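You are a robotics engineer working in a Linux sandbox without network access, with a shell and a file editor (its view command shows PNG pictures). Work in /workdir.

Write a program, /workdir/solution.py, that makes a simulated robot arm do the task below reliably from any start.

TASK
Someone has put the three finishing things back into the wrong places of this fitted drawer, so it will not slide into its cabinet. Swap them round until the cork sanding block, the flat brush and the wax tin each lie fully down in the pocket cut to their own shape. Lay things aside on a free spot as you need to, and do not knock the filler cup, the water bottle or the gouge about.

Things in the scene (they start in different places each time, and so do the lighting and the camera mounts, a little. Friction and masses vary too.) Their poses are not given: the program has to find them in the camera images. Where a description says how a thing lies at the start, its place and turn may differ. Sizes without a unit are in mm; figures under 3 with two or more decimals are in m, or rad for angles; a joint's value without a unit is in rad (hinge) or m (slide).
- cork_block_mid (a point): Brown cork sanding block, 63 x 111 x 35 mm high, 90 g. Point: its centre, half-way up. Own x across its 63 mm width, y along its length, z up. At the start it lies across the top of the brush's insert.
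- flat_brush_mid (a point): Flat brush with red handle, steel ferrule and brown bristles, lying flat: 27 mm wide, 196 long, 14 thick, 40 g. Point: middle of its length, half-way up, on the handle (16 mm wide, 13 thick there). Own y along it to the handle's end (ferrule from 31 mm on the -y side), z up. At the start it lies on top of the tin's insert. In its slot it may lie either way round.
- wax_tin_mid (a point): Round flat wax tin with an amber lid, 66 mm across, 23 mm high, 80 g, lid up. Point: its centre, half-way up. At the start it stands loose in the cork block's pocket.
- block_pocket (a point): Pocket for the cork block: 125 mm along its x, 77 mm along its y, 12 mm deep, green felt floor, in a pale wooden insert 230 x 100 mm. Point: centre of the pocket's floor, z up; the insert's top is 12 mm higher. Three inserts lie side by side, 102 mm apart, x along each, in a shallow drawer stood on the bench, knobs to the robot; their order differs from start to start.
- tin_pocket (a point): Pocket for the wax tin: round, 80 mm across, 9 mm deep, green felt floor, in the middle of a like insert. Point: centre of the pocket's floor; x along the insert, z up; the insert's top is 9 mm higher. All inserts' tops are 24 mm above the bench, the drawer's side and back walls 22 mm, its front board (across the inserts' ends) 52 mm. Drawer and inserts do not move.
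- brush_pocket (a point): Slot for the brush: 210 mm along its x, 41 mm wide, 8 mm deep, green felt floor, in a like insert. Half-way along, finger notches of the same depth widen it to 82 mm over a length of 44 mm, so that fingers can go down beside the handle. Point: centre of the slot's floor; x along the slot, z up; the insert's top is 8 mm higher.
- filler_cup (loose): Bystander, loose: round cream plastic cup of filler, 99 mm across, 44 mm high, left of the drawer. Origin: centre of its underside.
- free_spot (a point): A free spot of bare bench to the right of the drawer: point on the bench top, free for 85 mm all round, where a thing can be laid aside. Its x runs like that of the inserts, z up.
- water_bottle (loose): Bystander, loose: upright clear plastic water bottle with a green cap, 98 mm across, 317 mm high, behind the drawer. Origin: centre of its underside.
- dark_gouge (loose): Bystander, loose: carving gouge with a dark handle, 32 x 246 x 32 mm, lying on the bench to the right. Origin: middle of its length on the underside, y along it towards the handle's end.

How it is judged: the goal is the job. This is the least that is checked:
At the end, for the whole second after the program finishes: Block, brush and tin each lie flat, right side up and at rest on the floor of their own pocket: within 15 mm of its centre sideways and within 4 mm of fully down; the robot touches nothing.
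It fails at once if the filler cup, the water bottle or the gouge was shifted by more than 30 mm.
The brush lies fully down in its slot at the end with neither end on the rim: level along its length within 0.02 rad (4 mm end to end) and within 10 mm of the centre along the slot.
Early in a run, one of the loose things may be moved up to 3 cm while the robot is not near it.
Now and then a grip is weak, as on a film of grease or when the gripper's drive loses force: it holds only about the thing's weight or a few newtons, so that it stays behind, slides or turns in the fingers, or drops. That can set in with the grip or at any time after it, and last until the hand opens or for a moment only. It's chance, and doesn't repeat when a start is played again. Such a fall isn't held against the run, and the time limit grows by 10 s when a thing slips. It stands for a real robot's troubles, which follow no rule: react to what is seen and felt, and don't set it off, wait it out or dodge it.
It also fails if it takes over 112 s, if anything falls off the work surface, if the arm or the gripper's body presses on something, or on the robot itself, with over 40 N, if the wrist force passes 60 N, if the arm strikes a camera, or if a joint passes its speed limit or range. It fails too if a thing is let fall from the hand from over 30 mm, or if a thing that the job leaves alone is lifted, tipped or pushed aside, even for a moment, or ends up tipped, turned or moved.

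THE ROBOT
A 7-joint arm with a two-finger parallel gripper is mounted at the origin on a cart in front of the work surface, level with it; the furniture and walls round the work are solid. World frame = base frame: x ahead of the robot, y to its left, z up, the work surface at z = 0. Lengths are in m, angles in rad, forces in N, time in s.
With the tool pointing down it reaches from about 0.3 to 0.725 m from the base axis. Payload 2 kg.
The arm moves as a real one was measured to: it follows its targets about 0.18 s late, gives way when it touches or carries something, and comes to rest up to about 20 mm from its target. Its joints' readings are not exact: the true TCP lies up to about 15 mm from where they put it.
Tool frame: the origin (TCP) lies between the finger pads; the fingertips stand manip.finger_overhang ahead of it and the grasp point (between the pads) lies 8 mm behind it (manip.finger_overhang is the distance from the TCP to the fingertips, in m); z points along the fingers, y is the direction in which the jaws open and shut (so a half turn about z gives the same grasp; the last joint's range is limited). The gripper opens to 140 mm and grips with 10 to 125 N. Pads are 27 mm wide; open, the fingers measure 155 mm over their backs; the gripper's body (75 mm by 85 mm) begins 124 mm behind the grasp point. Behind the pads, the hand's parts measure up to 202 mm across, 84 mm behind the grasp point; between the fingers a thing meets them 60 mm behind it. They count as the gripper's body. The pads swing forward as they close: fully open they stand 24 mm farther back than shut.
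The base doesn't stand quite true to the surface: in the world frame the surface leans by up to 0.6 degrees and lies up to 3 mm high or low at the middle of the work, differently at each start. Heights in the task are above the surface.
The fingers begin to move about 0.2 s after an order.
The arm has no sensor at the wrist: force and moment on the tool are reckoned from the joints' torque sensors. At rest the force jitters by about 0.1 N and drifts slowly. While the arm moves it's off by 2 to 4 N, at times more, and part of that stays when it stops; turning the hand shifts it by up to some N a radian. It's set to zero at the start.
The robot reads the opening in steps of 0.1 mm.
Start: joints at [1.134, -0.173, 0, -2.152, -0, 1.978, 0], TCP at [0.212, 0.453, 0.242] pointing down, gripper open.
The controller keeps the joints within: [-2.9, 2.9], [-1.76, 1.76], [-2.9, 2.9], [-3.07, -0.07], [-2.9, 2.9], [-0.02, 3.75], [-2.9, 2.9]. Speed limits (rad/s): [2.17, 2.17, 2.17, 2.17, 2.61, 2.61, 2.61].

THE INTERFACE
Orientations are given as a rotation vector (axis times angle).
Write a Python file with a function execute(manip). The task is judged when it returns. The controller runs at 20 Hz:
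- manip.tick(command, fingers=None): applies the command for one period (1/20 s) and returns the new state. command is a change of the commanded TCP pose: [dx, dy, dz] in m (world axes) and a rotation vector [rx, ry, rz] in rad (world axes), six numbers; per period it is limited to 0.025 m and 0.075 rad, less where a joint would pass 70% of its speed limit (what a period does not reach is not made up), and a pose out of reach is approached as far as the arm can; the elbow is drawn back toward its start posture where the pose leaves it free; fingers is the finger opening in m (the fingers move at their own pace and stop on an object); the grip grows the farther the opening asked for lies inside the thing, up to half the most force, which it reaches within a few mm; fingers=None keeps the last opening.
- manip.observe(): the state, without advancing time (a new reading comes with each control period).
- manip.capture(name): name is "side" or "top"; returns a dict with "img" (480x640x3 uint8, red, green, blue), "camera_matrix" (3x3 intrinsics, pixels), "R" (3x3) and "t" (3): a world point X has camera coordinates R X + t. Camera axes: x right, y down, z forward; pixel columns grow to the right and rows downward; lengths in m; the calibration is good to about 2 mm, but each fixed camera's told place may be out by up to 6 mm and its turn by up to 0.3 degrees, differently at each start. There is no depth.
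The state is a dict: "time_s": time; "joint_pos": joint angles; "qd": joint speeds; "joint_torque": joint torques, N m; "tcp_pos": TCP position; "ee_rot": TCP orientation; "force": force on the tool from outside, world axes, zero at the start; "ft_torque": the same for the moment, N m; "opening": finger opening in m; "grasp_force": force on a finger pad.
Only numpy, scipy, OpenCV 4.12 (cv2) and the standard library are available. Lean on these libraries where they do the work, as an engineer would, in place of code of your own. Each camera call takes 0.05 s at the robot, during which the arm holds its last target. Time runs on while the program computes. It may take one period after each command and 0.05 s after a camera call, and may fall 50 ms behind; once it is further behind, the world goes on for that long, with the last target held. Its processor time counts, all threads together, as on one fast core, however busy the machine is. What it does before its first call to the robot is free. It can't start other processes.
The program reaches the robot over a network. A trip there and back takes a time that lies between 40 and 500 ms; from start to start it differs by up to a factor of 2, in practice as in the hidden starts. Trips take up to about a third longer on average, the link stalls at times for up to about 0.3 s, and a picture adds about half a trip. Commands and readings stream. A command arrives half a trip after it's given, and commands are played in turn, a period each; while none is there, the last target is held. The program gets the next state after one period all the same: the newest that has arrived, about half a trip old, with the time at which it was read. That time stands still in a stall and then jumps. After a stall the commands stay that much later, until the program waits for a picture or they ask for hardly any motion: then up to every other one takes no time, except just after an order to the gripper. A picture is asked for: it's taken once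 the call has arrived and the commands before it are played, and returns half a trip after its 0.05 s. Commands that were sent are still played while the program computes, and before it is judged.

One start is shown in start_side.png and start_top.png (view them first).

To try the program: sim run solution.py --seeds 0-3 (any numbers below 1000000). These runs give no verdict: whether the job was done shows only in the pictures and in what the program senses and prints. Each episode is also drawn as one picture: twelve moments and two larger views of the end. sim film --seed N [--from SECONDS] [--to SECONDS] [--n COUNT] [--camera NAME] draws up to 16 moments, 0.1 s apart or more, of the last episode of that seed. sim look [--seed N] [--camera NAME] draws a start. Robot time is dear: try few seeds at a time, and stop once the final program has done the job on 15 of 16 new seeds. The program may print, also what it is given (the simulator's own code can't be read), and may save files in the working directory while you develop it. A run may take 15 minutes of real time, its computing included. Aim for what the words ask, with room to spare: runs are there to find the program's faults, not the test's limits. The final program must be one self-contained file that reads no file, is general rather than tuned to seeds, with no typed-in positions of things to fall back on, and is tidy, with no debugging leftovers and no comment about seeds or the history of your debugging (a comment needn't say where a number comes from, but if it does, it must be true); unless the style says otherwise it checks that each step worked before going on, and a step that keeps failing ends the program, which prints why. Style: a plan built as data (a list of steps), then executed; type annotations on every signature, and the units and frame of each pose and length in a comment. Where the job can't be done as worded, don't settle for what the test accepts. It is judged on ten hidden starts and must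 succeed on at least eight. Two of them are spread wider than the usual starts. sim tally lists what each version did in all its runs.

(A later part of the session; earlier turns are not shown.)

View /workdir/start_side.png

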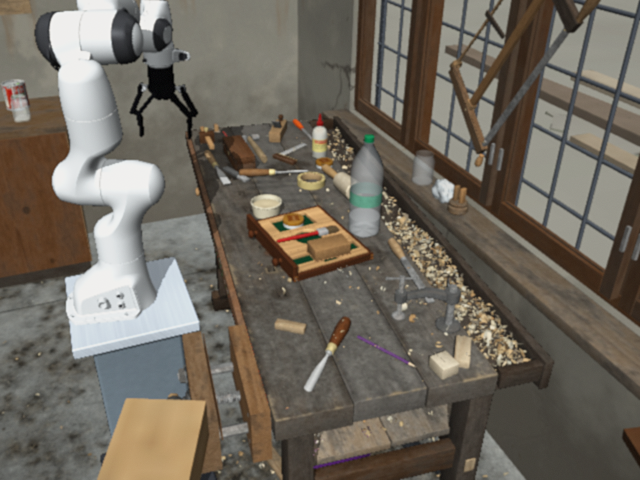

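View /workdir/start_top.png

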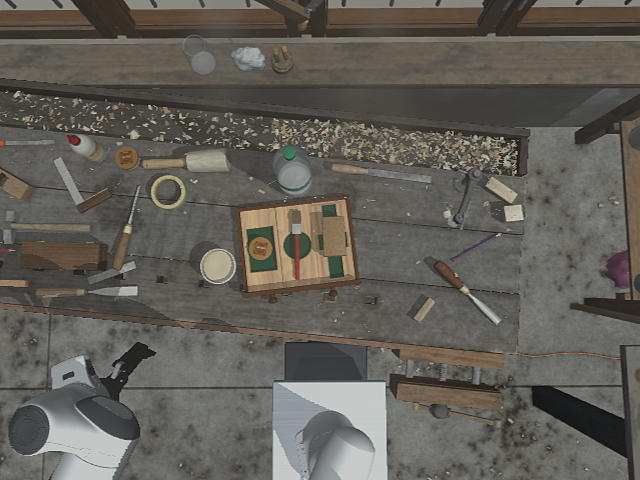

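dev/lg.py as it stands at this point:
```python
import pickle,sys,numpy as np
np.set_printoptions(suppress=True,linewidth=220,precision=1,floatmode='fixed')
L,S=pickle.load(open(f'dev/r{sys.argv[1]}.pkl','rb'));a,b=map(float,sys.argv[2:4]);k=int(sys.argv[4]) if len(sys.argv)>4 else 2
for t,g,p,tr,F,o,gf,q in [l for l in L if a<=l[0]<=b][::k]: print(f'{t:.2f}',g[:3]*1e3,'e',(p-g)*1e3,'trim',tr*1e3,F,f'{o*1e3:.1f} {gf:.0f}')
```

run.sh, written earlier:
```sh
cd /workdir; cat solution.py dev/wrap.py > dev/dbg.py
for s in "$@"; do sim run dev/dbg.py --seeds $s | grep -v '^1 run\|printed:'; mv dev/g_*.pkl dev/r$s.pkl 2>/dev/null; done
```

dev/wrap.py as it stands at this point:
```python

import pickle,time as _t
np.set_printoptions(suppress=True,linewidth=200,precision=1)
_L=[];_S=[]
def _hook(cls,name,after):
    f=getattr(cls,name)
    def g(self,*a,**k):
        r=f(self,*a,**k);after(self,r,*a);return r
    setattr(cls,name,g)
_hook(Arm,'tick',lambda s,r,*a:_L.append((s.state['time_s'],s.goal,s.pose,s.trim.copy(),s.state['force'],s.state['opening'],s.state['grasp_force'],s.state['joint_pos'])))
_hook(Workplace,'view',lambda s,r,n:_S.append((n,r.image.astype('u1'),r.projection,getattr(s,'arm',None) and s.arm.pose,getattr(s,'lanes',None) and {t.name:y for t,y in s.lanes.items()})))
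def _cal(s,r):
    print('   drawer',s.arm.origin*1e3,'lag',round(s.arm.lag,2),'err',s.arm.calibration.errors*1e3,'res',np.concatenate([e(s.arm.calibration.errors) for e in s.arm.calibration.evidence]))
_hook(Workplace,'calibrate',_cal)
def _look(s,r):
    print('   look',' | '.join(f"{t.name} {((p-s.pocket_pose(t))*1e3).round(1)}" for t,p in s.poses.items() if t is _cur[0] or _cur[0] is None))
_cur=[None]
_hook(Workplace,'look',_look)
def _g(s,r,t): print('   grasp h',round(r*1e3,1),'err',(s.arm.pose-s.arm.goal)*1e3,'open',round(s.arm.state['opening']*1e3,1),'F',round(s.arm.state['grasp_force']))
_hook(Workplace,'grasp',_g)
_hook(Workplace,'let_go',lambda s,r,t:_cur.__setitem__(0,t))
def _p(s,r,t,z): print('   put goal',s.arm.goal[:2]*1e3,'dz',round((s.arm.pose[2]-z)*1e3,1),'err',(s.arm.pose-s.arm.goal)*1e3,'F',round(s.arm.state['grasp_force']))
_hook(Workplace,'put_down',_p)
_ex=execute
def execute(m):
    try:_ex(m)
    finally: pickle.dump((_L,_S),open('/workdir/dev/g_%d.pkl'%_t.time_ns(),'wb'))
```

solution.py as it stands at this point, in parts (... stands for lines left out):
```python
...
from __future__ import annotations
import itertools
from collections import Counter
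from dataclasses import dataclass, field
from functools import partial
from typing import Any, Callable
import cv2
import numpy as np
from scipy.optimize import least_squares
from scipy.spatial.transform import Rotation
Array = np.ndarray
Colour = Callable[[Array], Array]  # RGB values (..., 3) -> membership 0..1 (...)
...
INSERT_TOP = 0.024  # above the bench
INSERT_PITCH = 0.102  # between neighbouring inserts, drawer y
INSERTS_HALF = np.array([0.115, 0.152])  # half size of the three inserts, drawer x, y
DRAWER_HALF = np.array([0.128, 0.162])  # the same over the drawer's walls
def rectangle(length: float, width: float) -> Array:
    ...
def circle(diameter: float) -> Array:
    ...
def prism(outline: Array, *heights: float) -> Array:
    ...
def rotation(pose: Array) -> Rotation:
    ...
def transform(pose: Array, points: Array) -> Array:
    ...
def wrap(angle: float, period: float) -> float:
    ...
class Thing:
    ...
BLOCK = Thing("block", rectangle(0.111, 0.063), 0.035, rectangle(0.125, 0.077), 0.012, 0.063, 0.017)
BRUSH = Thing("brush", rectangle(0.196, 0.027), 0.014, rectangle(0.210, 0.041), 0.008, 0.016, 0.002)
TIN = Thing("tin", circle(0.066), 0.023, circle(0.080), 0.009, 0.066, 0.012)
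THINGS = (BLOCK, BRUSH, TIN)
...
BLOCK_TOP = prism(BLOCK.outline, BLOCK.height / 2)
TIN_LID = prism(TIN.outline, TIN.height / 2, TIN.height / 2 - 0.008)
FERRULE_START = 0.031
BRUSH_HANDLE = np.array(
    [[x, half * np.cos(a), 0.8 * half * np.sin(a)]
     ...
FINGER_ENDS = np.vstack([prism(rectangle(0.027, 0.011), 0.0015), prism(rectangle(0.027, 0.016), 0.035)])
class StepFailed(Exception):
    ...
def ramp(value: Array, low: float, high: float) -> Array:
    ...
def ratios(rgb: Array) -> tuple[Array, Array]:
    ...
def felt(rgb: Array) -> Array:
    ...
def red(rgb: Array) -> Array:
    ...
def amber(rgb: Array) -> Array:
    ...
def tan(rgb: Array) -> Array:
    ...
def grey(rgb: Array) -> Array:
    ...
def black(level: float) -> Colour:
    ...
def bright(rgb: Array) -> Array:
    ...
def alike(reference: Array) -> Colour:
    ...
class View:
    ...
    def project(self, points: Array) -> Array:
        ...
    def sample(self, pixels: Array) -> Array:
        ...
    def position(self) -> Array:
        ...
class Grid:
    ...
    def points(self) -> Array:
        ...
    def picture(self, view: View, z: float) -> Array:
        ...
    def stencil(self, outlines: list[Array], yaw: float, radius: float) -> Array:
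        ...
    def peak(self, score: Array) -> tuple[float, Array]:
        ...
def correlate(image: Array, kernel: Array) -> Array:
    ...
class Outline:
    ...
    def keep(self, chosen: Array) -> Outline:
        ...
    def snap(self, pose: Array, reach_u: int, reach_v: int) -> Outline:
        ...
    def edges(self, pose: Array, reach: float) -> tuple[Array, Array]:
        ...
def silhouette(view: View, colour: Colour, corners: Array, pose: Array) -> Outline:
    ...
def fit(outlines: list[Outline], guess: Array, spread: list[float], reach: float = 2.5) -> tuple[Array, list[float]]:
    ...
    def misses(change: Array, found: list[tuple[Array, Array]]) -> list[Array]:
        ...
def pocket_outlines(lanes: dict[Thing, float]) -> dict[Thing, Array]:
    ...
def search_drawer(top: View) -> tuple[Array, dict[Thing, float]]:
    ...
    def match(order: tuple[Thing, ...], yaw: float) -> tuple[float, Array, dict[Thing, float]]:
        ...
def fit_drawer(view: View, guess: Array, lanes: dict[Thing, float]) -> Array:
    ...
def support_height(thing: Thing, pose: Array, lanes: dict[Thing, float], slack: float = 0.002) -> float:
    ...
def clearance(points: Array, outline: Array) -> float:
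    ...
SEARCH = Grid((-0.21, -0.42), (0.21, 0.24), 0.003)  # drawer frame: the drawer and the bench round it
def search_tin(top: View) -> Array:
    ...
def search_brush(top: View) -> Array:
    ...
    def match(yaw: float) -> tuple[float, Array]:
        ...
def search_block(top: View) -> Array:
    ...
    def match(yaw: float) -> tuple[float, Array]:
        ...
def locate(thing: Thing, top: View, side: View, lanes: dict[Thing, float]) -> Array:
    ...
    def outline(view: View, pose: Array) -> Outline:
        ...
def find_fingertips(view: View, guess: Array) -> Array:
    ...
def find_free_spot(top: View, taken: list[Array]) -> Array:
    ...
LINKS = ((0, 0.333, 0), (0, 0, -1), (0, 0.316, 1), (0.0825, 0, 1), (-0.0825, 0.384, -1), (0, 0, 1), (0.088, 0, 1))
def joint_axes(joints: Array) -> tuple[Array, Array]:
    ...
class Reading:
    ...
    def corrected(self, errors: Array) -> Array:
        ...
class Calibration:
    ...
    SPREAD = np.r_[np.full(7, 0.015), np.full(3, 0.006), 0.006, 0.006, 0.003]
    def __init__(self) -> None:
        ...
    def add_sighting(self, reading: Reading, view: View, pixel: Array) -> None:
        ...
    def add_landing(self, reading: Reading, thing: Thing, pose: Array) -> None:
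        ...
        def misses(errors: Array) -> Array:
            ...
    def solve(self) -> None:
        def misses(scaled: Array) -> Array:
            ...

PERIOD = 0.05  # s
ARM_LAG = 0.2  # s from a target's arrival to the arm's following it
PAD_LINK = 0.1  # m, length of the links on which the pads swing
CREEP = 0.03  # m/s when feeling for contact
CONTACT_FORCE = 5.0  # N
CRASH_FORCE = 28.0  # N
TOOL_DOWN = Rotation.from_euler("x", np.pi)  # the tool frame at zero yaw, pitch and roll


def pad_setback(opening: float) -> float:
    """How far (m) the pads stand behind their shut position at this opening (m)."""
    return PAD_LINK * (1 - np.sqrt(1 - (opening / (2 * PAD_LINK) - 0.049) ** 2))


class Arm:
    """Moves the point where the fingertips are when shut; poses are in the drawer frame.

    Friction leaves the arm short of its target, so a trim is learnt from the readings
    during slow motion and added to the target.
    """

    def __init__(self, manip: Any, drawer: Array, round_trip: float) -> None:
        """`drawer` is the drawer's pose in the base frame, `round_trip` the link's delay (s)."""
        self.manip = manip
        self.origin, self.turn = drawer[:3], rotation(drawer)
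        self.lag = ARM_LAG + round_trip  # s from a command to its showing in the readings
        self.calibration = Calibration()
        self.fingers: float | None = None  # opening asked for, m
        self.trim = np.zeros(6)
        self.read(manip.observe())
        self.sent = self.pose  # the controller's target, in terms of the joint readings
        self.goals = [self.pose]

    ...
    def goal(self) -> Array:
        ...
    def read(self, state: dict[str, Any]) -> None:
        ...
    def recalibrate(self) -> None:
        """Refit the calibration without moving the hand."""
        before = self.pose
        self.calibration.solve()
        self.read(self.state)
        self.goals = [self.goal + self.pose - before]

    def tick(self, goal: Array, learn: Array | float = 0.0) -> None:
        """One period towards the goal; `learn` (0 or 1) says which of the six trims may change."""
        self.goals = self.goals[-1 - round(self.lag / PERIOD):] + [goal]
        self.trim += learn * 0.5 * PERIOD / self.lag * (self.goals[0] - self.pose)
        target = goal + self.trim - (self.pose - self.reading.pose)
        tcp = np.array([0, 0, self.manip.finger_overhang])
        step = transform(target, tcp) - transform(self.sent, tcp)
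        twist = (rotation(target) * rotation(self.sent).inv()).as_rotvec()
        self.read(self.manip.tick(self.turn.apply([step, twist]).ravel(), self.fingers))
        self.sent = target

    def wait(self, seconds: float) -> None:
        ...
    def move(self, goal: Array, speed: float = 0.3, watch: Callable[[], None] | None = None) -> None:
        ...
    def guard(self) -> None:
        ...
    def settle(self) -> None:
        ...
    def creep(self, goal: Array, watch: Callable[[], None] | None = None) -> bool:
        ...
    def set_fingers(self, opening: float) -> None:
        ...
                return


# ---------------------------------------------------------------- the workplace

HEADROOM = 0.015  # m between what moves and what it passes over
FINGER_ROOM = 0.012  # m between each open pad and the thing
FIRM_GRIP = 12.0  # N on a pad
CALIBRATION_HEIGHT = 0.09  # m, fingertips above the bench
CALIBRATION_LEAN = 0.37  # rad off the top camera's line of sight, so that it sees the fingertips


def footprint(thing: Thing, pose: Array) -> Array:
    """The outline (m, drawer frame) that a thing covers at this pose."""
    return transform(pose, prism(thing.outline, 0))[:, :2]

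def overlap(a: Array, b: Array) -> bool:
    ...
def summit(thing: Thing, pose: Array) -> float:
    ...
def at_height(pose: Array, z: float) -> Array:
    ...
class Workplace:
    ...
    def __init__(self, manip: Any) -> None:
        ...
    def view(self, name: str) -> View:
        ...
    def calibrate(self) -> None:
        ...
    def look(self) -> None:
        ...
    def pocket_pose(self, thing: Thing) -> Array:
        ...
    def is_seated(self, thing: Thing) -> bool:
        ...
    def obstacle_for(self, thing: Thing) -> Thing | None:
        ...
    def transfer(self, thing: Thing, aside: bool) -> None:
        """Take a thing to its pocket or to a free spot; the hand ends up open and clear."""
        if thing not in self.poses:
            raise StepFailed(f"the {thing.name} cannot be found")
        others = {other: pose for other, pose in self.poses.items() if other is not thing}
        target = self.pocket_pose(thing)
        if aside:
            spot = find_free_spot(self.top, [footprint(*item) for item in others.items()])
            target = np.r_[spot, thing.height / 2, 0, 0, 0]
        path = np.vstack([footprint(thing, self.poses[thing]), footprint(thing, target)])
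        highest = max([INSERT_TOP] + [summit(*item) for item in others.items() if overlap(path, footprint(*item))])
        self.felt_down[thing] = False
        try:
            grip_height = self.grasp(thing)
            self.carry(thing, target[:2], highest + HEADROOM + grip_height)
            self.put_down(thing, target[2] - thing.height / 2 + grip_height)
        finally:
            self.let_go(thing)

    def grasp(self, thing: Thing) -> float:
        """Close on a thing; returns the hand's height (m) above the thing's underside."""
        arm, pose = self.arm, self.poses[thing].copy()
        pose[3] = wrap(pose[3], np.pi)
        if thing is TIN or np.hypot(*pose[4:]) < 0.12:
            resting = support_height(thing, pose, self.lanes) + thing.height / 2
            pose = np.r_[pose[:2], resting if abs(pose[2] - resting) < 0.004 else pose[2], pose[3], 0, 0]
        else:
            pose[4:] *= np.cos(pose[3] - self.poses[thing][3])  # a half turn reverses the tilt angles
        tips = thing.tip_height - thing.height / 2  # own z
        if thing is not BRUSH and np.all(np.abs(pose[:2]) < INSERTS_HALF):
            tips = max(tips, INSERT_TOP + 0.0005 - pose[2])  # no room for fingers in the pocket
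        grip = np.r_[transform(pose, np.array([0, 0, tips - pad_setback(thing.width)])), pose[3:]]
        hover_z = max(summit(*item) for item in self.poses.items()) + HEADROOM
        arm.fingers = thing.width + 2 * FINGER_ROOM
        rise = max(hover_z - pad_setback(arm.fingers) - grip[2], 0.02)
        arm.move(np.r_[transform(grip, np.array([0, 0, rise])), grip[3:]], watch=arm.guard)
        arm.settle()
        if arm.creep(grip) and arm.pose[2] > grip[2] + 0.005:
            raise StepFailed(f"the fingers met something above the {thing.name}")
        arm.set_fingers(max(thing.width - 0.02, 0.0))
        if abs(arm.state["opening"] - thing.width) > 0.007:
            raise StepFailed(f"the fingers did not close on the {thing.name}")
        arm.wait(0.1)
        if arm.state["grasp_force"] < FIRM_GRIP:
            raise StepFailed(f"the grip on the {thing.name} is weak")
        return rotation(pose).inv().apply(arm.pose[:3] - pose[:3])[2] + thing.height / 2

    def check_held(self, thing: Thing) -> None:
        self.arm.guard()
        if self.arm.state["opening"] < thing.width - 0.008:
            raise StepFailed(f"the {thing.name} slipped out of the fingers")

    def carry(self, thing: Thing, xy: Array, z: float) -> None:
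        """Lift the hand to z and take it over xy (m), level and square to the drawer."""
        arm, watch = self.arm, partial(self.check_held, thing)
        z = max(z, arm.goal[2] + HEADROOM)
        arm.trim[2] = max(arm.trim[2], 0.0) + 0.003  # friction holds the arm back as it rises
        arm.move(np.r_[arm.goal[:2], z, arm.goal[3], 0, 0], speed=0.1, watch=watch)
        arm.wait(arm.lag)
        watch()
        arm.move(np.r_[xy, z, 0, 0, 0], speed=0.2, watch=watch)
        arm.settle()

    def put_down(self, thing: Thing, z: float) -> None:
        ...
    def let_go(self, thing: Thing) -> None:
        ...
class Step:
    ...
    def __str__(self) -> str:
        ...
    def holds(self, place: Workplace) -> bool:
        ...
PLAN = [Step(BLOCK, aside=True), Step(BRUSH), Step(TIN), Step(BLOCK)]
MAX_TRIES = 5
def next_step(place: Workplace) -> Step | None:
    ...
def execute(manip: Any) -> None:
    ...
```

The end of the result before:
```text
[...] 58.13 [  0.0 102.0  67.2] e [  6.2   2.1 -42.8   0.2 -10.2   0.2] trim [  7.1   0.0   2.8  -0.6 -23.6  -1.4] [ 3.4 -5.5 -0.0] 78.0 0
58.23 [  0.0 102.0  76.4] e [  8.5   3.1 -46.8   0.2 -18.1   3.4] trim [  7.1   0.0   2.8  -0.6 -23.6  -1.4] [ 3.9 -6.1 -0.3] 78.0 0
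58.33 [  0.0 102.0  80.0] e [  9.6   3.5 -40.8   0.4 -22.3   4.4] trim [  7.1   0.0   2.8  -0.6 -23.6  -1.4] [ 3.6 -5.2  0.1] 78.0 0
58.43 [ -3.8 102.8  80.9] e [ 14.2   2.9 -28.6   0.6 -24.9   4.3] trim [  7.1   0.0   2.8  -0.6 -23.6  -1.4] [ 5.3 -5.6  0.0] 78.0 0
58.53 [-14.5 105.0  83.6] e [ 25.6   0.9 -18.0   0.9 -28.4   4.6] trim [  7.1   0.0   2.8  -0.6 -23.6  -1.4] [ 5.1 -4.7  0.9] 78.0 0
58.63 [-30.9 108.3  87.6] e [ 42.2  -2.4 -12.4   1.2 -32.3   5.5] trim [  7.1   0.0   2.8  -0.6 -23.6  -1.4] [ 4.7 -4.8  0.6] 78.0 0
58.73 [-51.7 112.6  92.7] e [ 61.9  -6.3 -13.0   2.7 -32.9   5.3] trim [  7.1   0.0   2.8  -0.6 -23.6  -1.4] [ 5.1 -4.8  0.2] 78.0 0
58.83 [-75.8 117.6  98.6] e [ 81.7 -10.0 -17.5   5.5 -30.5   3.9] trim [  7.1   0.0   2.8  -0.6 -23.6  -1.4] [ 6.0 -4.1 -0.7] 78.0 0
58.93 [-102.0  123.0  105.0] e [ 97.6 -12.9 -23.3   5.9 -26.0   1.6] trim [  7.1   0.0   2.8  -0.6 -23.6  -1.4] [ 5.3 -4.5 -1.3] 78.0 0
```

```bash
cd /workdir; cat > dev/id.py <<'E'
import sys,pickle;sys.path.insert(0,'.')
from solution import *
np.set_printoptions(suppress=True,linewidth=200,precision=2)
rows=[]
for s,yaw in((0,-.197),(1,.178)):
    L,S=pickle.load(open(f'dev/r{s}.pkl','rb'))
    t=np.array([l[0] for l in L]);u=np.array([l[1]+l[3] for l in L]);p=np.array([l[2] for l in L]);q=np.array([l[7] for l in L]);F=np.array([l[4] for l in L])
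    Rz=Rotation.from_euler('z',yaw)
    for i in range(260,len(L)-3):
        dt=t[i+1]-t[i-1]
        if abs(dt-.1)>.012 or abs(t[i+2]-t[i-6]-.4)>.03 or F[i,2]>2 or abs(p[i,3])>.3: continue
        qd=(q[i+1]-q[i-1])/dt;pts,ax=joint_axes(q[i]);tip=pts[-1]+ax[-1]*.351
        J=np.vstack([np.cross(ax,tip-pts).T,ax.T])
        b=lambda e:np.r_[Rz.apply(e[:3]),Rz.apply([e[5],e[4],e[3]])]
        rows.append((J,qd,b(u[i-2]-p[i]),b((p[i+1]-p[i-1])/dt),b((u[i]-u[i-4])/.2),q[i]))
print(len(rows))
J,qd,e,v,vu,q=map(np.array,zip(*rows))
sl=(np.linalg.norm(v[:,:3],axis=1)<.12)
print('qd hist',[np.histogram(np.abs(qd[sl,j]),[0,.002,.005,.01,.02,.05,1])[0] for j in range(7)])
dq=np.array([np.linalg.pinv(a)@b for a,b in zip(J,e)])
ed=[-1,-.2,-.1,-.05,-.02,-.008,-.002,.002,.008,.02,.05,.1,.2,1]
for j in range(7):
    print(j+1,' '.join(f'{np.mean(dq[m,j])*1e3:6.1f}±{np.std(dq[m,j])*1e3:4.1f}' if (m:=sl&(qd[:,j]>a)&(qd[:,j]<b)).sum()>2 else '     -     ' for a,b in zip(ed,ed[1:])))
pickle.dump((J,qd,e,v,vu,q,sl),open('dev/id.pkl','wb'))
E
python3 dev/id.py
```

```text
1795
qd hist [array([201, 104, 172, 314, 367, 156]), array([376,  65, 101, 112, 212, 448]), array([219, 110, 167, 287, 414, 117]), array([537,  80, 120, 205, 256, 116]), array([821,  86, 152, 114, 123,  18]), array([541,  61,  74,  96, 186, 356]), array([833,  64,  76, 101, 116, 124])]
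1      -       -11.4± 9.3   -6.7± 5.9   -2.4± 4.5   -0.9± 4.9   -0.9± 6.8    1.0±11.2    0.0± 6.0    0.6± 6.6    0.5± 5.9   10.2±10.0   20.6± 9.9      -     
2  -79.3±27.9  -62.1±33.0  -54.3±29.2  -36.5±20.6  -27.9±17.8  -26.2±14.4   -5.9±13.3    8.5± 6.0   10.7± 5.5   13.5± 6.7   20.5± 8.2   35.6±27.6   53.0±35.0
3  -36.4± 9.9  -22.7±11.1  -15.5± 9.0   -1.7± 4.6   -0.7± 4.4   -1.7± 5.2   -0.2± 7.5   -1.2± 2.6   -0.9± 5.2   -1.4± 4.1    5.8± 9.4   11.4±15.5      -     
4 -120.0±14.7 -105.6±20.4  -48.3±29.4  -19.9±14.2  -12.8±11.0  -13.7±12.6    1.6±10.6   11.6±13.3   18.8± 9.4   20.4±14.8   24.8±16.1   32.5±15.6   40.1± 5.4
5  -25.2± 2.3  -20.0± 6.0  -20.5± 4.7  -21.1± 6.0  -20.0± 5.5  -17.6± 4.7    0.5±14.3   20.2± 8.3   21.2± 6.4   30.7± 5.1   32.4± 6.7      -           -     
6  -69.7±21.5  -52.0±20.7  -41.5±16.8  -34.1± 8.6  -36.0±16.9  -27.3± 7.7   -4.9±18.2   21.2± 3.6   22.4± 4.3   28.3± 5.9   34.1± 8.6   43.2± 9.2   60.2± 2.5
7  -74.0±25.9  -49.7±14.9  -37.6±12.9  -27.2± 9.7  -23.8± 9.1  -21.9± 8.1   -5.8±14.9   15.8± 8.3   16.7± 9.4   25.5±13.8   39.0±18.8   58.1±24.1   71.0±24.8
```

```bash
cd /workdir; cat > dev/id2.py <<'E'
import pickle,numpy as np
from scipy.optimize import least_squares
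np.set_printoptions(suppress=True,linewidth=200,precision=3)
J,qd,e,v,vu,q,sl=pickle.load(open('dev/id.pkl','rb'))
sl=(np.linalg.norm(v[:,:3],axis=1)<.06)&(np.linalg.norm(vu[:,:3],axis=1)<.06)
J,qd,e,v,vu=J[sl],qd[sl],e[sl],v[sl],vu[sl]
Ji=np.linalg.pinv(J);mov=np.abs(qd)>.012
Kq=np.array([40,30,50,25,35,25,10.])
ax=J[:,3:,6]
def res(x,mode):
    kt,kr,L,T,T2=x[:5]
    ee=e-T*v-T2*vu
    Jl=J.copy();Jl[:,:3]+=np.cross(J[:,3:].transpose(0,2,1),-L*ax[:,None]).transpose(0,2,1)
    dq=np.einsum('nij,nj->ni',Ji,ee)
    K=np.diag(Kq)+mode*np.einsum('nki,k,nkj->nij',Jl,np.r_[[kt*100]*3,[kr]*3],Jl)
    tau=np.einsum('nij,nj->ni',K,dq)
    return (tau-x[5:12]*np.sign(qd)-x[12:19])/np.einsum('nii->ni',K)**.5/np.sqrt(x[5:12].mean()**2/np.einsum('nii->n',K)*7),tau,K
for mode in(0,1):
    x=least_squares(lambda x:res(x,mode)[0][mov],np.r_[4,15,.3,.1,0,np.ones(7),np.zeros(7)],loss='soft_l1',f_scale=.1).x
    r,tau,K=res(x,mode);print(mode,x[:5],x[5:12],x[12:]);print([ (np.median(np.abs((tau-x[5:12]*np.sign(qd)-x[12:])[mov[:,j],j]))/x[5+j]).round(2) for j in range(7)],'stuck p90',[(np.percentile(np.abs(tau-x[12:])[np.abs(qd[:,j])<.003,j],90)/x[5+j]).round(2) for j in range(7)])
E
python3 dev/id2.py
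```

```text
Traceback (most recent call last):
  File "/workdir/dev/id2.py", line 19, in <module>
    x=least_squares(lambda x:res(x,mode)[0][mov],np.r_[4,15,.3,.1,0,np.ones(7),np.zeros(7)],loss='soft_l1',f_scale=.1).x
      ~~~~~~~~~~~~~^^^^^^^^^^^^^^^^^^^^^^^^^^^^^^^^^^^^^^^^^^^^^^^^^^^^^^^^^^^^^^^^^^^^^^^^^^^^^^^^^^^^^^^^^^^^^^^^^^^
  File "/workdir/dev/id2.py", line 19, in <lambda>
    x=least_squares(lambda x:res(x,mode)[0][mov],np.r_[4,15,.3,.1,0,np.ones(7),np.zeros(7)],loss='soft_l1',f_scale=.1).x
                             ~~~^^^^^^^^
  File "/workdir/dev/id2.py", line 17, in res
    return (tau-x[5:12]*np.sign(qd)-x[12:19])/np.einsum('nii->ni',K)**.5/np.sqrt(x[5:12].mean()**2/np.einsum('nii->n',K)*7),tau,K
           ~~~~~~~~~~~~~~~~~~~~~~~~~~~~~~~~~~~~~~~~~~~~~~~~~~~~~~~~~~~~~^~~~~~~~~~~~~~~~~~~~~~~~~~~~~~~~~~~~~~~~~~~~~~~~~~~
ValueError: operands could not be broadcast together with shapes (989,7) (989,)
```

```bash
cd /workdir; python3 - <<'E'
s=open('dev/id2.py').read()
i=s.index("    return (tau-x");j=s.index("for mode")
s=s[:i]+"    return (tau-x[12:19])/x[5:12]-np.sign(qd),tau,K\n"+s[j:]
s=s.replace("for mode in(0,1)","for mode in(0,1)").replace("np.r_[4,15,.3,.1,0,np.ones(7),np.zeros(7)]","np.r_[4,15,.2,.1,0,np.ones(7)*(.5+mode),np.zeros(7)]")
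open('dev/id2.py','w').write(s)
E
python3 dev/id2.py
```

```text
0 [ 4.    14.723  0.364 -0.047  0.099] [     2.592      0.81  196561.501      0.545      0.877      0.84       0.261] [      2.328      -0.317 -186925.561       0.169       0.172      -0.106      -0.034]
[np.float64(0.09), np.float64(0.2), np.float64(0.05), np.float64(0.24), np.float64(0.15), np.float64(0.14), np.float64(0.27)] stuck p90 [np.float64(0.95), np.float64(0.72), np.float64(0.95), np.float64(0.78), np.float64(0.91), np.float64(0.77), np.float64(0.88)]
1 [ 4.472 11.489  0.223  0.029  0.088] [      0.4         3.547 1617207.025       1.13        0.927       0.732       0.324] [      -0.126       -2.946 -1537927.344        0.722        0.112        0.087       -0.064]
[np.float64(0.41), np.float64(0.13), np.float64(0.05), np.float64(0.16), np.float64(0.1), np.float64(0.08), np.float64(0.11)] stuck p90 [np.float64(1.65), np.float64(0.9), np.float64(0.95), np.float64(0.91), np.float64(0.99), np.float64(0.87), np.float64(0.9)]
```

```bash
cd /workdir; sed -i 's/    kt,kr,L,T,T2=x\[:5\]/    kt,kr,L,T,T2=x[:5];x[12:]=0/' dev/id2.py; python3 dev/id2.py; sed 's/;x\[12:\]=0/;x[12:]=0;kt,kr,L=4,15,.244/' dev/id2.py | python3 -
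```

```text
0 [   4.    1218.522 -173.573   -0.154    0.01 ] [-3201306.827        0.897  2182007.652        0.751        1.038        1.118 -3337938.292] [0. 0. 0. 0. 0. 0. 0.]
[np.float64(-1.0), np.float64(0.27), np.float64(1.0), np.float64(0.28), np.float64(0.25), np.float64(0.19), np.float64(-1.0)] stuck p90 [np.float64(-0.0), np.float64(0.56), np.float64(0.0), np.float64(0.55), np.float64(0.77), np.float64(0.56), np.float64(-0.0)]
1 [ 2.582  4.808  0.209 -0.044 -0.028] [      0.431       1.657 4266762.801       1.341       1.022       0.947       0.345] [0. 0. 0. 0. 0. 0. 0.]
[np.float64(0.44), np.float64(0.23), np.float64(1.0), np.float64(0.23), np.float64(0.2), np.float64(0.17), np.float64(0.22)] stuck p90 [np.float64(1.34), np.float64(0.69), np.float64(0.0), np.float64(0.68), np.float64(0.83), np.float64(0.64), np.float64(0.87)]
0 [   4.    1218.522 -173.573   -0.154    0.01 ] [-3201306.827        0.897  2182007.652        0.751        1.038        1.118 -3337938.292] [0. 0. 0. 0. 0. 0. 0.]
[np.float64(-1.0), np.float64(0.27), np.float64(1.0), np.float64(0.28), np.float64(0.25), np.float64(0.19), np.float64(-1.0)] stuck p90 [np.float64(-0.0), np.float64(0.56), np.float64(0.0), np.float64(0.55), np.float64(0.77), np.float64(0.56), np.float64(-0.0)]
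1 [     4.       820.649 -13808.779     -0.037     -0.032] [      0.53        2.159 4217182.577       1.671       1.137       1.047       0.493] [0. 0. 0. 0. 0. 0. 0.]
[np.float64(0.52), np.float64(0.22), np.float64(1.0), np.float64(0.22), np.float64(0.16), np.float64(0.17), np.float64(0.18)] stuck p90 [np.float64(1.43), np.float64(0.76), np.float64(0.0), np.float64(0.79), np.float64(0.87), np.float64(0.73), np.float64(0.79)]
```

```bash
cd /workdir; cat > dev/id3.py <<'E'
import sys,pickle;sys.path.insert(0,'.')
from solution import *
np.set_printoptions(suppress=True,linewidth=200,precision=3)
def jac(q,L):
    pts,ax=joint_axes(q);return np.vstack([np.cross(ax,pts[-1]+ax[-1]*L-pts).T,ax.T])
D=[]
for s,yaw in((0,-.197),(1,.178)):
    L,S=pickle.load(open(f'dev/r{s}.pkl','rb'));L=[l for l in L if l[0]>11]
    t=np.array([l[0] for l in L]);u=np.array([l[1]+l[3] for l in L]);p=np.array([l[2] for l in L]);q=np.array([l[7] for l in L]);F=np.array([l[4] for l in L])
    Rz=Rotation.from_euler('z',yaw);b=lambda e:np.c_[Rz.apply(e[:,:3]),Rz.apply(e[:,[5,4,3]])]
    J=np.array([jac(x,.351) for x in q]);Jf=np.array([jac(x,.107) for x in q]);Ji=np.linalg.pinv(J)
    dq=np.diff(q,axis=0,prepend=q[:1]);null=dq-np.einsum('nij,njk,nk->ni',Ji,J,dq)
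    u=b(u);p=b(p);dqd=np.einsum('nij,nj->ni',Ji,np.diff(u,axis=0,prepend=u[:1]))+null
    gap=np.abs(np.diff(t,prepend=t[0])-.05)>.03
    bad=np.convolve(gap|(F[:,2]>2.5),np.ones(12))[:len(t)]>0
    D.append((J,Jf,Ji,dqd,u,p,bad,np.linalg.norm(np.diff(p[:,:3],axis=0,prepend=p[:1,:3]),axis=1)))
Kq=np.array([40,30,50,25,35,25,10.]);Dq=np.array([4,6,5,5,3,2,1.])
def sim(X):
    X=np.exp(X);n=len(X);out=[];tf=X[:,:7];kx=np.repeat(X[:,7:9],3,1);dx=np.repeat(X[:,9:11],3,1)
    for J,Jf,Ji,dqd,u,p,bad,sp in D:
        d=np.zeros((n,7));v=np.zeros((n,7))
        for i in range(3,len(u)):
            K=np.diag(Kq)+np.einsum('ki,nk,kj->nij',Jf[i],kx,Jf[i]);A=np.diag(Dq)*X[:,11,None,None]+np.einsum('ki,nk,kj->nij',Jf[i],dx,Jf[i])+K*.025
            r=np.einsum('nij,nj->ni',K,d+dqd[i-2]/2)
            for it in range(4):
                for j in range(7):
                    z=r[:,j]-np.sum(A[:,j]*v,1)+A[:,j,j]*v[:,j];v[:,j]=np.sign(z)*np.maximum(np.abs(z)-tf[:,j],0)/A[:,j,j]
            d+=dqd[i-2]-v*.05
            err=(u[i-2]-p[i])-d@J[i].T
            if bad[i]: d+=err@Ji[i].T
            elif sp[i]<.003: out.append(err*[1e3,1e3,1e3,250,250,250])
    return np.hstack(out)
x=np.log([.6,1.2,.6,1,.9,.9,.35,400,15,37,2,1]);x0=x.copy()
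for it in range(9):
    R=sim(np.vstack([x,x+.03*np.eye(12)]));r=R[0];G=(R[1:]-r).T/.03;w=1/np.sqrt(1+r*r)
    print(np.exp(x),np.sqrt((r.reshape(-1,6)**2).mean(0)),np.median(np.abs(r.reshape(-1,6)),0))
    x=x-np.linalg.solve(G.T@(w[:,None]*G)+30*np.eye(12),G.T@(w*r)+10*(x-x0))
E
time python3 dev/id3.py
```

```text
[  0.6    1.2    0.6    1.     0.9    0.9    0.35 400.    15.    37.     2.     1.  ] [2.975 2.069 4.184 1.176 1.264 0.72 ] [1.268 0.843 3.102 0.762 0.609 0.407]
[  0.685   0.944   0.476   1.041   0.868   0.813   0.359 484.353  17.851  45.638   9.36    1.405] [2.43  1.903 3.805 1.082 1.032 0.953] [0.968 0.792 2.438 0.577 0.574 0.557]
[  0.797   0.841   0.493   1.112   0.88    0.818   0.373 538.374  20.897  46.601   8.477   1.296] [2.353 1.924 3.772 1.025 1.007 0.764] [0.985 0.876 2.18  0.57  0.56  0.443]
[  0.815   0.72    0.482   1.114   0.87    0.806   0.364 534.368  20.902  43.218   8.098   1.369] [2.349 1.943 3.77  1.01  1.009 0.751] [1.062 0.911 2.081 0.578 0.538 0.442]
[  0.825   0.657   0.482   1.133   0.864   0.8     0.359 538.109  20.652  43.327   7.941   1.372] [2.36  1.947 3.772 1.004 1.014 0.747] [1.118 0.92  2.019 0.562 0.534 0.448]
[  0.823   0.615   0.477   1.137   0.858   0.792   0.354 535.923  20.161  43.52    7.755   1.388] [2.367 1.946 3.768 1.002 1.016 0.745] [1.148 0.921 1.993 0.556 0.533 0.445]
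[  0.819   0.592   0.475   1.133   0.855   0.786   0.35  531.038  19.809  43.035   7.636   1.392] [2.372 1.947 3.769 0.999 1.016 0.743] [1.163 0.926 1.973 0.555 0.532 0.442]
[  0.815   0.579   0.474   1.13    0.853   0.783   0.348 527.773  19.603  42.73    7.564   1.397] [2.375 1.947 3.769 0.998 1.016 0.743] [1.172 0.928 1.974 0.557 0.537 0.438]
[  0.814   0.573   0.472   1.131   0.853   0.783   0.348 528.014  19.612  42.813   7.559   1.401] [2.376 1.947 3.769 0.998 1.016 0.743] [1.176 0.931 1.972 0.553 0.536 0.439]

real	0m6.604s
user	0m7.091s
sys	0m0.088s
```

```bash
cd /workdir; python3 - <<'E'
s=open('solution.py').read()
s=s.replace('''TOOL_DOWN = Rotation''','''FLANGE = 0.244  # m from the shut fingertips back to the arm's flange
# An approximate model of the arm's give: stiffness at the joints (N m/rad) and at the flange
# (N/m, N m/rad), and the joints' dry friction (N m).
JOINT_STIFFNESS = np.diag([40, 30, 50, 25, 35, 25, 10])
FLANGE_STIFFNESS = np.diag([500, 500, 500, 19, 19, 19])
JOINT_FRICTION = np.array([0.7, 0.8, 0.45, 1.0, 0.75, 0.7, 0.3])
FRICTION_TRAVEL = 0.002  # rad of wanted joint motion over which the friction allowance builds up
TRIM_GAIN = 0.35  # share of the error that is trimmed away per lag
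TOOL_DOWN = Rotation''')
s=s.replace('''    Friction leaves the arm short of its target, so a trim is learnt from the readings
    during slow motion and added to the target.
''','''    Friction leaves the arm short of its target, so the target leads by what each joint's
    friction takes, plus a trim that is learnt from the readings during slow motion.
''')
s=s.replace('''        self.trim = np.zeros(6)
''','''        self.trim = np.zeros(6)
        self.sliding = np.zeros(7)  # -1..1, the way each joint was last asked to go
''')
i=s.index("    def tick(self");j=s.index("        tcp = np.array([0, 0, self.manip")
s=s[:i]+'''    def friction_lead(self, change: Array) -> Array:
        """The offset of the target pose that overcomes friction, given the wanted change of pose."""
        heading = Rotation.from_euler("z", -self.pose[3]).as_matrix()
        shift, turn = np.split(self.reading.sensitivity[:, :7], 2)
        jacobian = np.vstack([shift, (heading @ turn)[::-1]])  # joints -> pose
        at_flange = np.vstack([shift + np.cross(turn.T, rotation(self.pose).apply([0, 0, FLANGE])).T, turn])
        stiffness = JOINT_STIFFNESS + at_flange.T @ FLANGE_STIFFNESS @ at_flange
        self.sliding = np.clip(self.sliding + np.linalg.pinv(jacobian) @ change / FRICTION_TRAVEL, -1, 1)
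        return jacobian @ np.linalg.solve(stiffness, JOINT_FRICTION * self.sliding)

    def tick(self, goal: Array, learn: Array | float = 0.0) -> None:
        """One period towards the goal; `learn` (0 or 1) says which of the six trims may change."""
        advance = goal - self.goal
        self.goals = self.goals[-1 - round(self.lag / PERIOD):] + [goal]
        correction = learn * TRIM_GAIN * PERIOD / self.lag * (self.goals[0] - self.pose)
        self.trim += correction
        self.lead += 0.5 * (self.friction_lead(advance + correction) - self.lead)
        target = goal + self.trim + self.lead - (self.pose - self.reading.pose)
'''+s[j:]
s=s.replace('''        self.read(manip.observe())
        self.sent''','''        self.lead = np.zeros(6)
        self.read(manip.observe())
        self.sent''')
s=s.replace("        arm.trim[2] = max(arm.trim[2], 0.0) + 0.003  # friction holds the arm back as it rises\n","")
open('solution.py','w').write(s)
E
cat > dev/sur.py <<'E'
import sys;sys.path.insert(0,'.')
import solution as S
from solution import *
np.set_printoptions(suppress=True,linewidth=200,precision=2)
Kq=np.array([40,30,50,25,35,25,10.]);Dq=np.array([4,6,5,5,3,2,1.])*1.3;q0=np.array([1.134,-.173,0,-2.152,0,1.978,0])
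def fk(q,L):
    R=np.eye(3)
    for t in Rotation.from_euler("XZ",np.c_[np.array(LINKS)[:,2]*np.pi/2,q]).as_matrix():R=R@t
    p,a=joint_axes(q);x=p[-1]+a[-1]*L;return x,Rotation.from_matrix(R),np.vstack([np.cross(a,x-p).T,a.T])
class M:
    finger_overhang=.011
    def __init__(s,rng,delay):
        s.q=q0.copy();s.qd=q0.copy();s.v=np.zeros(7);s.x,s.R,_=fk(q0,.34);s.Q=[np.zeros(6)]*delay;s.t=0
        s.tf=np.array([.8,.8,.5,1.1,.85,.8,.35])*rng.uniform(.75,1.25,7);s.b=rng.normal(0,.15,7)*[0,3,0,2,1,1,0]
    def observe(s):
        x,R,_=fk(s.q,.34);return dict(tcp_pos=x,ee_rot=R.as_rotvec(),joint_pos=s.q.copy(),force=np.zeros(3),time_s=s.t)
    def tick(s,c,f):
        s.Q.append(c);c=s.Q.pop(0);s.x=s.x+c[:3];s.R=Rotation.from_rotvec(c[3:])*s.R;s.t+=.05
        x,R,J=fk(s.qd,.34);Ji=np.linalg.pinv(J);d=Ji@np.r_[s.x-x,(s.R*R.inv()).as_rotvec()]+.03*(np.eye(7)-Ji@J)@(q0-s.qd)
        J=fk(s.q,.107)[2];K=np.diag(Kq)+J.T@np.diag([520]*3+[19]*3)@J;A=np.diag(Dq)+J.T@np.diag([43]*3+[7]*3)@J+K*.025
        r=K@(s.qd+d/2-s.q)+s.b;s.qd=s.qd+d
        for it in range(8):
            for j in range(7): z=r[j]-A[j]@s.v+A[j,j]*s.v[j];s.v[j]=np.sign(z)*max(abs(z)-s.tf[j],0)/A[j,j]
        s.q=s.q+s.v*.05;return s.observe()
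def trial(seed,delay=2):
    rng=np.random.default_rng(seed);m=M(rng,delay);a=Arm(m,np.array([rng.uniform(.45,.54),rng.uniform(0,.25),0,rng.uniform(-.2,.2),0,0]),.05*(delay-1));out=[];T=0
    for k in range(2):
        y0,y1=rng.permutation([-.1,0,.1])[:2];yaw=rng.uniform(-.15,.15)
        a.move(np.array([-.2,.1,.14,0,0,0]));a.wait(.5)
        for hov,z,sp in((np.array([0,y0,.048,yaw,0,0]),.022,.3),(np.array([0,y1,.05,0,0,0]),.02,.2)):
            a.move(hov,sp);t=m.t;a.settle();E=[];a.creep(at_height(hov,z),lambda:E.append(a.pose-at_height(hov,z)));T+=m.t-t;a.wait(.5);E.append(a.pose-at_height(hov,z));E=np.array(E)
            out.append(np.r_[np.abs(E[E[:,2]<.014]).max(0)[[0,1,3]],abs(E[-1,2])]*1e3);a.move(hov,.1);a.wait(.25)
    return np.array(out),T/4
if __name__=='__main__':
  F=S.JOINT_FRICTION.copy()
  def go(a):
    f,tr,g,d=a;S.JOINT_FRICTION=F*f;S.FRICTION_TRAVEL=tr;S.TRIM_GAIN=g
    r=[trial(s,d) for s in range(8)];o=np.vstack([x[0] for x in r]);return f'{a} mean {o.mean(0)} max {o.max(0)} T {np.mean([x[1] for x in r]):.2f}'
  import multiprocessing as mp
  for l in mp.get_context('fork').Pool(4).map(go,[(0,.002,.5,2),(1,.001,.35,2),(1,.002,.35,2),(1,.004,.35,2),(1,.008,.35,2),(1,.004,.2,2),(1,.002,.2,2),(1,.004,.5,2),(.8,.002,.35,2),(1.15,.004,.35,2),(1,.002,.35,6),(1,.004,.35,6)]):print(l)
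E
time OMP_NUM_THREADS=1 python3 dev/sur.py
```

```text
(0, 0.002, 0.5, 2) mean [4.59 2.36 5.23 0.33] max [ 9.51  5.2  17.56  0.68] T 2.63
(1, 0.001, 0.35, 2) mean [0.81 0.89 2.52 0.45] max [2.49 1.7  7.5  1.21] T 1.56
(1, 0.002, 0.35, 2) mean [0.79 0.82 2.5  0.47] max [2.57 1.84 7.48 1.22] T 1.53
(1, 0.004, 0.35, 2) mean [0.91 0.84 2.53 0.51] max [2.66 1.6  7.4  1.22] T 1.55
(1, 0.008, 0.35, 2) mean [1.25 1.04 2.68 0.59] max [2.64 1.79 8.29 1.34] T 1.59
(1, 0.004, 0.2, 2) mean [0.87 0.79 1.77 0.44] max [2.34 1.89 4.68 0.97] T 1.61
(1, 0.002, 0.2, 2) mean [0.79 0.79 1.74 0.46] max [2.16 1.88 4.73 0.89] T 1.60
(1, 0.004, 0.5, 2) mean [1.01 0.87 3.11 0.65] max [2.79 1.68 9.14 1.46] T 1.53
(0.8, 0.002, 0.35, 2) mean [1.17 1.02 2.64 0.35] max [ 3.23  1.96 10.38  0.74] T 1.86
(1.15, 0.004, 0.35, 2) mean [1.03 0.93 2.58 0.85] max [2.55 2.05 6.03 1.57] T 1.50
(1, 0.002, 0.35, 6) mean [1.05 0.95 2.32 0.44] max [2.82 2.62 5.96 0.98] T 2.13
(1, 0.004, 0.35, 6) mean [1.1  0.92 2.25 0.44] max [3.16 2.18 5.92 0.99] T 2.05

real	0m13.669s
user	0m50.064s
sys	0m0.123s
```

```bash
cd /workdir; python3 dev/lg.py 0 29 31.5 | cut -c1-30,110-; python3 - <<'E'
s=open('solution.py').read()
s=s.replace("TRIM_GAIN = 0.35","TRIM_GAIN = 0.25")
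s=s.replace('''FIRM_GRIP = 12.0  # N on a pad
''','''FIRM_GRIP = 12.0  # N on a pad
SQUEEZE = 0.011  # m by which the opening may read less than the width of a held thing
''')
s=s.replace('''if abs(arm.state["opening"] - thing.width) > 0.007:''','''if not -SQUEEZE < arm.state["opening"] - thing.width < 0.006:''')
s=s.replace('thing.width - 0.008:','thing.width - SQUEEZE:')
s=s.replace('''            grip_height = self.grasp(thing)
            self.carry(thing, target[:2], highest + HEADROOM + grip_height)
            self.put_down(thing, target[2] - thing.height / 2 + grip_height)
''','''            hand = target[:3] + self.grasp(thing)
            self.carry(thing, hand[:2], hand[2] + highest + HEADROOM - (target[2] - thing.height / 2))
            self.put_down(thing, hand[2])
''')
s=s.replace('''    def grasp(self, thing: Thing) -> float:
        """Close on a thing; returns the hand's height (m) above the thing's underside."""''','''    def grasp(self, thing: Thing) -> Array:
        """Close on a thing; returns the hand's offset (m, hand's axes) from the thing's centre."""''')
s=s.replace("return rotation(pose).inv().apply(arm.pose[:3] - pose[:3])[2] + thing.height / 2","return rotation(pose).inv().apply(arm.pose[:3] - pose[:3]) * [1, 0, 1]  # the jaws centre it in y")
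open('solution.py','w').write(s)
E
sed -i "s/round(r\*1e3,1),'err'/r*1e3,'err'/" dev/wrap.py; bash dev/run.sh 2 3 4 5
```

```text
29.04 [-10.5 104.4  33.5] e [ 0.6] 40.0 0
29.13 [-10.5 104.4  30.5] e [ 0.0] 40.0 0
29.24 [-10.5 104.4  27.5] e [ 0.6] 40.0 0
29.34 [-10.5 104.4  26.0] e [ 0.2] 40.0 0
29.44 [-10.5 104.4  26.0] e [ 0.8] 40.0 0
29.54 [-10.5 104.4  26.0] e [ 0.7] 40.0 0
29.64 [-10.5 104.4  26.0] e [ 1.4] 40.0 0
29.74 [-10.5 104.4  26.0] e [ 1.4] 40.0 0
29.84 [-10.5 104.4  26.0] e [ 1.2] 40.0 0
29.94 [-10.5 104.4  26.0] e [ 1.0] 40.0 0
30.04 [-10.5 104.4  26.0] e [ 0.8] 40.0 0
30.14 [-10.5 104.4  26.0] e [ 0.5] 40.0 0
30.15 [-10.5 104.4  26.0] e [ 0.5] 40.0 0
30.34 [-10.5 104.4  26.0] e [-0.7] 40.0 0
30.44 [-10.5 104.4  26.0] e [-0.6] 21.9 0
30.54 [-10.5 104.4  26.0] e [ 0.8] 10.3 62
30.64 [-10.5 104.4  26.0] e [-0.2] 10.3 62
30.73 [-10.5 104.4  26.0] e [-0.4] 10.3 63
30.84 [-10.5 104.4  27.0] e [-0.6] 16.3 0
30.93 [-10.5 104.4  34.4] e [ -4.6 -0.3] 38.2 0
31.04 [-10.5 104.4  46.3] e [ -4.7 -0.4] 40.0 0
31.14 [-10.5 104.4  59.7] e [ -4.6 -0.3] 40.0 0
31.24 [-10.5 104.4  71.6] e [ -4.6 -0.5] 40.0 0
31.33 [-10.5 104.4  78.9] e [ -4.8 -0.8] 40.0 0
31.44 [-11.5 104.6  80.3] e [ -4.9 -1.3] 40.0 0
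seed 2: ran (63.0 s, 1.87 s of it while the program computed)
  peaks (forces smoothed over 0.04 s; joint_speed as a share of its limit): {'wrist_N': 11.45, 'joint_speed': 0.43}
       drawer [536.4 109.4   0. ] lag 0.24 err [  1.6  11.1   2.   -0.4   8.2 -22.5  -0.    4.4   0.7   2.3 -10.4   0.5   0.2] res [ 1.5 -0.2 -0.5  1.3  0.9  0.4 -0.3  1.5  0.4  0.3  0.  -0.7]
       look block [  8.8 100.9  10.9 -42.9   0.  -10.4] | brush [   1.3 -195.8    8.5  -47.8  -42.    -0. ] | tin [ 21.5 102.3  -3.1  -0.  -11.  109.2]
     10.2 s: block aside
       grasp h [-0.1  0.  -2.3] err [-0.1  1.   1.8  0.4 -0.7  2.3] open 59.6 F 63
       put goal [   0.9 -248. ] dz -2.4 err [ 2.9  1.  -0.  -0.9 -8.8  2.1] F 63
       look block [   1.  -245.9  -10.5   17.7    4.2  -14.1]
     25.5 s: brush into its pocket
       grasp h [-0.5 -0.  -5.3] err [-0.6 -0.9 -0.3  1.8 -0.8 -0. ] open 10.2 F 63
       put goal [ -0.5 102. ] dz 3.9 err [  4.5   0.8  -1.7   1.  -18.7   2.4] F 67
       look brush [  3.4   2.6  -1.4 -15.  -24.3   0. ]
     36.9 s: tin into its pocket
       grasp h [-0.2 -0.  -2. ] err [-0.2 -2.4  1.  -0.6 -0.3  1.3] open 60.4 F 64
       put goal [  -0.2 -102. ] dz 0.2 err [ 1.2  1.7 -0.1  4.8 -8.2  2.4] F 64
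       look tin [  0.3   2.   -0.1   0.  128.8  41. ]
     47.3 s: block into its pocket
       grasp h [-0.6  0.  -4.2] err [-0.6  1.4 -0.1 -0.4  0.1  3.1] open 59.8 F 63
       put goal [-0.6  0. ] dz -0.9 err [-0.  -0.3 -0.1 -0.6 -2.8 -0.9] F 64
       look block [ 4.6  0.   0.9 -8.5  1.1  6.2]
    All three things lie in their pockets.
seed 2 drawn, picture: /workdir/pics/film_27_2.png
seed 3: ran (60.23 s, 1.78 s of it while the program computed)
  peaks (forces smoothed over 0.04 s; joint_speed as a share of its limit): {'wrist_N': 8.81, 'joint_speed': 0.44}
       drawer [509.3 190.4   0. ] lag 0.24 err [ -2.2   8.2   2.   -1.9  14.5 -19.   -0.   -0.3  -5.5   0.8  -1.8   0.3   0.5] res [ 0.4  0.5 -0.3 -0.2  0.2  0.  -0.2  1.6  1.   0.2 -0.4 -0.7]
       look block [   6.6  206.8    9.2 -114.1   19.7    8.5] | brush [  14.5 -106.6    7.1  150.6  -41.6   -0. ] | tin [   5.  -101.3   -6.8   -0.   -13.7   23.9]
      9.7 s: block aside
       grasp h [-1.1 -0.  -6.4] err [-1.2 -0.7 -2.3 -0.1  1.  -2. ] open 59.8 F 63
       put goal [  -0.1 -248. ] dz -0.6 err [-0.   0.1  0.   4.  -0.9 -0.6] F 63
       look block [   1.4 -144.   -10.8   10.8    6.4   13.6]
     23.4 s: brush into its pocket
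       grasp h [ 3.  -0.  -3.9] err [ 3.   0.2  1.2  3.9 -2.8 -2.5] open 9.8 F 64
       put goal [  3. 102.] dz 0.0 err [-0.1 -1.3 -0.  -3.9 -3.1  1.7] F 65
       look brush [  2.6  -1.6  -0.8   2.9 -30.8   0. ]
     35.4 s: tin into its pocket
       grasp h [-0.2  0.  -0.9] err [-0.2  0.5  2.1  5.9 -0.8  2.2] open 60.1 F 66
       put goal [-0.2  0. ] dz -0.3 err [-0.2 -0.5 -0.  -0.1 -4.   0.9] F 66
       look tin [  0.6  -0.7  -0.   -0.  107.3 -74.6]
     46.5 s: block into its pocket
       grasp h [ 0.6  0.  -2.3] err [ 0.6  1.1  1.8 -1.5 -2.9  4.3] open 59.5 F 63
       put goal [   0.6 -102. ] dz 0.4 err [ 0.3 -1.4 -0.  -2.5 -1.2 -0.8] F 63
       look block [ 3.6 -0.4 -1.4  5.6 22.4 -7.7]
    All three things lie in their pockets.
seed 3 drawn, picture: /workdir/pics/film_28_3.png
seed 4: ran (67.13 s, 1.74 s of it while the program computed)
  peaks (forces smoothed over 0.04 s; joint_speed as a share of its limit): {'wrist_N': 9.07, 'joint_speed': 0.36}
       drawer [452.6  82.6   0. ] lag 0.26 err [  4.   15.8   1.1   3.4  16.1 -29.1   0.   -3.6   2.1  -3.    4.4   2.5  -0.2] res [ 1.4  0.7 -0.2  0.9 -1.  -1.   0.3 -0.6  0.1  0.4  0.  -0.2]
       look block [  22.1 -105.4   10.7   53.9    6.1  -17.1] | brush [ 14.7 -97.9  10.2   6.2 -67.3   0. ] | tin [  0.2 203.4  -0.6  -0.    0.4 -24. ]
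     10.7 s: block aside
       grasp h [-1.3 -0.  -4.6] err [-1.3 -0.3 -0.5 -0.3  1.   0. ] open 59.6 F 63
       put goal [  -0.3 -248. ] dz -0.2 err [ 0.2  0.7 -0.1  1.  -1.7  1.5] F 64
       look block [   2.9 -350.6  -10.4    4.8  -11.5   35.3]
     25.9 s: brush into its pocket
       grasp h [-0.2 -0.  -3.7] err [-0.2 -0.2  1.3  0.7 -1.1 -0.7] open 9.5 F 63
       put goal [-0.2  0. ] dz -0.1 err [ 1.8 -1.2 -0.1 -5.9 -7.3  3.4] F 64
       look brush [  2.6  -1.3  -0.3  -2.  -40.5  -0. ]
     37.8 s: tin into its pocket
       grasp h [ 0.5 -0.  -1.9] err [ 0.5 -1.   1.2  2.2 -2.4 -0.4] open 60.5 F 64
       put goal [   0.5 -102. ] dz -0.2 err [ 1.6  1.6 -0.1  2.3 -7.   2.1] F 64
       look tin [ -0.9   1.2   1.8  -0.  177.1  71.1]
     49.9 s: block into its pocket
       grasp h [-0.1  0.  -3.7] err [-0.1  0.2  0.4 -0.  -0.4 -0.6] open 59.6 F 63
       put goal [ -0.1 102. ] dz -0.3 err [ 0.5 -0.3 -0.1 -1.2 -4.4 -0.2] F 64
       look block [  5.1  -2.   -1.5   2.9   1.8 -12.8]
    All three things lie in their pockets.
seed 4 drawn, picture: /workdir/pics/film_29_4.png
seed 5: ran (63.73 s, 1.82 s of it while the program computed)
  peaks (forces smoothed over 0.04 s; joint_speed as a share of its limit): {'wrist_N': 10.02, 'joint_speed': 0.39}
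       drawer [465.8  87.3   0. ] lag 0.32 err [ -2.7   4.8   4.   -1.2   4.2 -25.1  -0.   -1.2   1.1  -0.5  -6.   -1.8  -0.3] res [ 1.5  0.  -0.3  3.2  0.9  1.  -0.6  2.5  1.  -0.5  0.2 -0.8]
       look block [  -0.  -100.3   11.7   27.1    9.3    0.4] | brush [ -5.6 211.4   7.3  71.7 -41.4  -0. ] | tin [  19.5 -106.3   -0.1   -0.   -44.6 -180.4]
     10.6 s: block aside
       grasp h [-1.2  0.  -5.5] err [-1.2  0.7 -1.4 -0.2  0.5 -0.4] open 59.9 F 63
       put goal [  -0.2 -248. ] dz -0.3 err [-0.8  1.1 -0.1  0.5 -1.6  2.9] F 63
       look block [   1.9 -245.6  -11.2  -15.7   -5.3   35.5]
     23.4 s: brush into its pocket
       grasp h [-1.2 -0.  -4.5] err [-1.1 -0.9  0.6  2.1  0.3 -1.8] open 10.1 F 63
       put goal [  -1.2 -102. ] dz -1.1 err [ 0.4 -0.3  0.   3.1 -3.2 -3. ] F 64
       look brush [  1.   -0.4  -0.5  16.2 -27.3   0. ]
     35.9 s: tin into its pocket
       grasp h [ 0.2 -0.  -2.1] err [ 0.2 -0.8  0.9  3.7 -3.  -1.6] open 60.8 F 65
       put goal [  0.2 102. ] dz 0.5 err [ 1.  -0.3 -0.1 -2.3 -7.5  2.8] F 65
       look tin [ -0.   -0.1  -3.   -0.  101.8  77.5]
     47.1 s: block into its pocket
       grasp h [-0.4  0.  -4. ] err [-0.4  1.3  0.1 -1.  -0.5  3.6] open 59.7 F 63
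       put goal [-0.4  0. ] dz 0.8 err [ 0.  -0.  -0.1 -3.6 -5.4  1.4] F 64
       look block [ 1.1 -0.2 -0.5 12.8 19.   3.7]
    All three things lie in their pockets.
seed 5 drawn, picture: /workdir/pics/film_30_5.png
```

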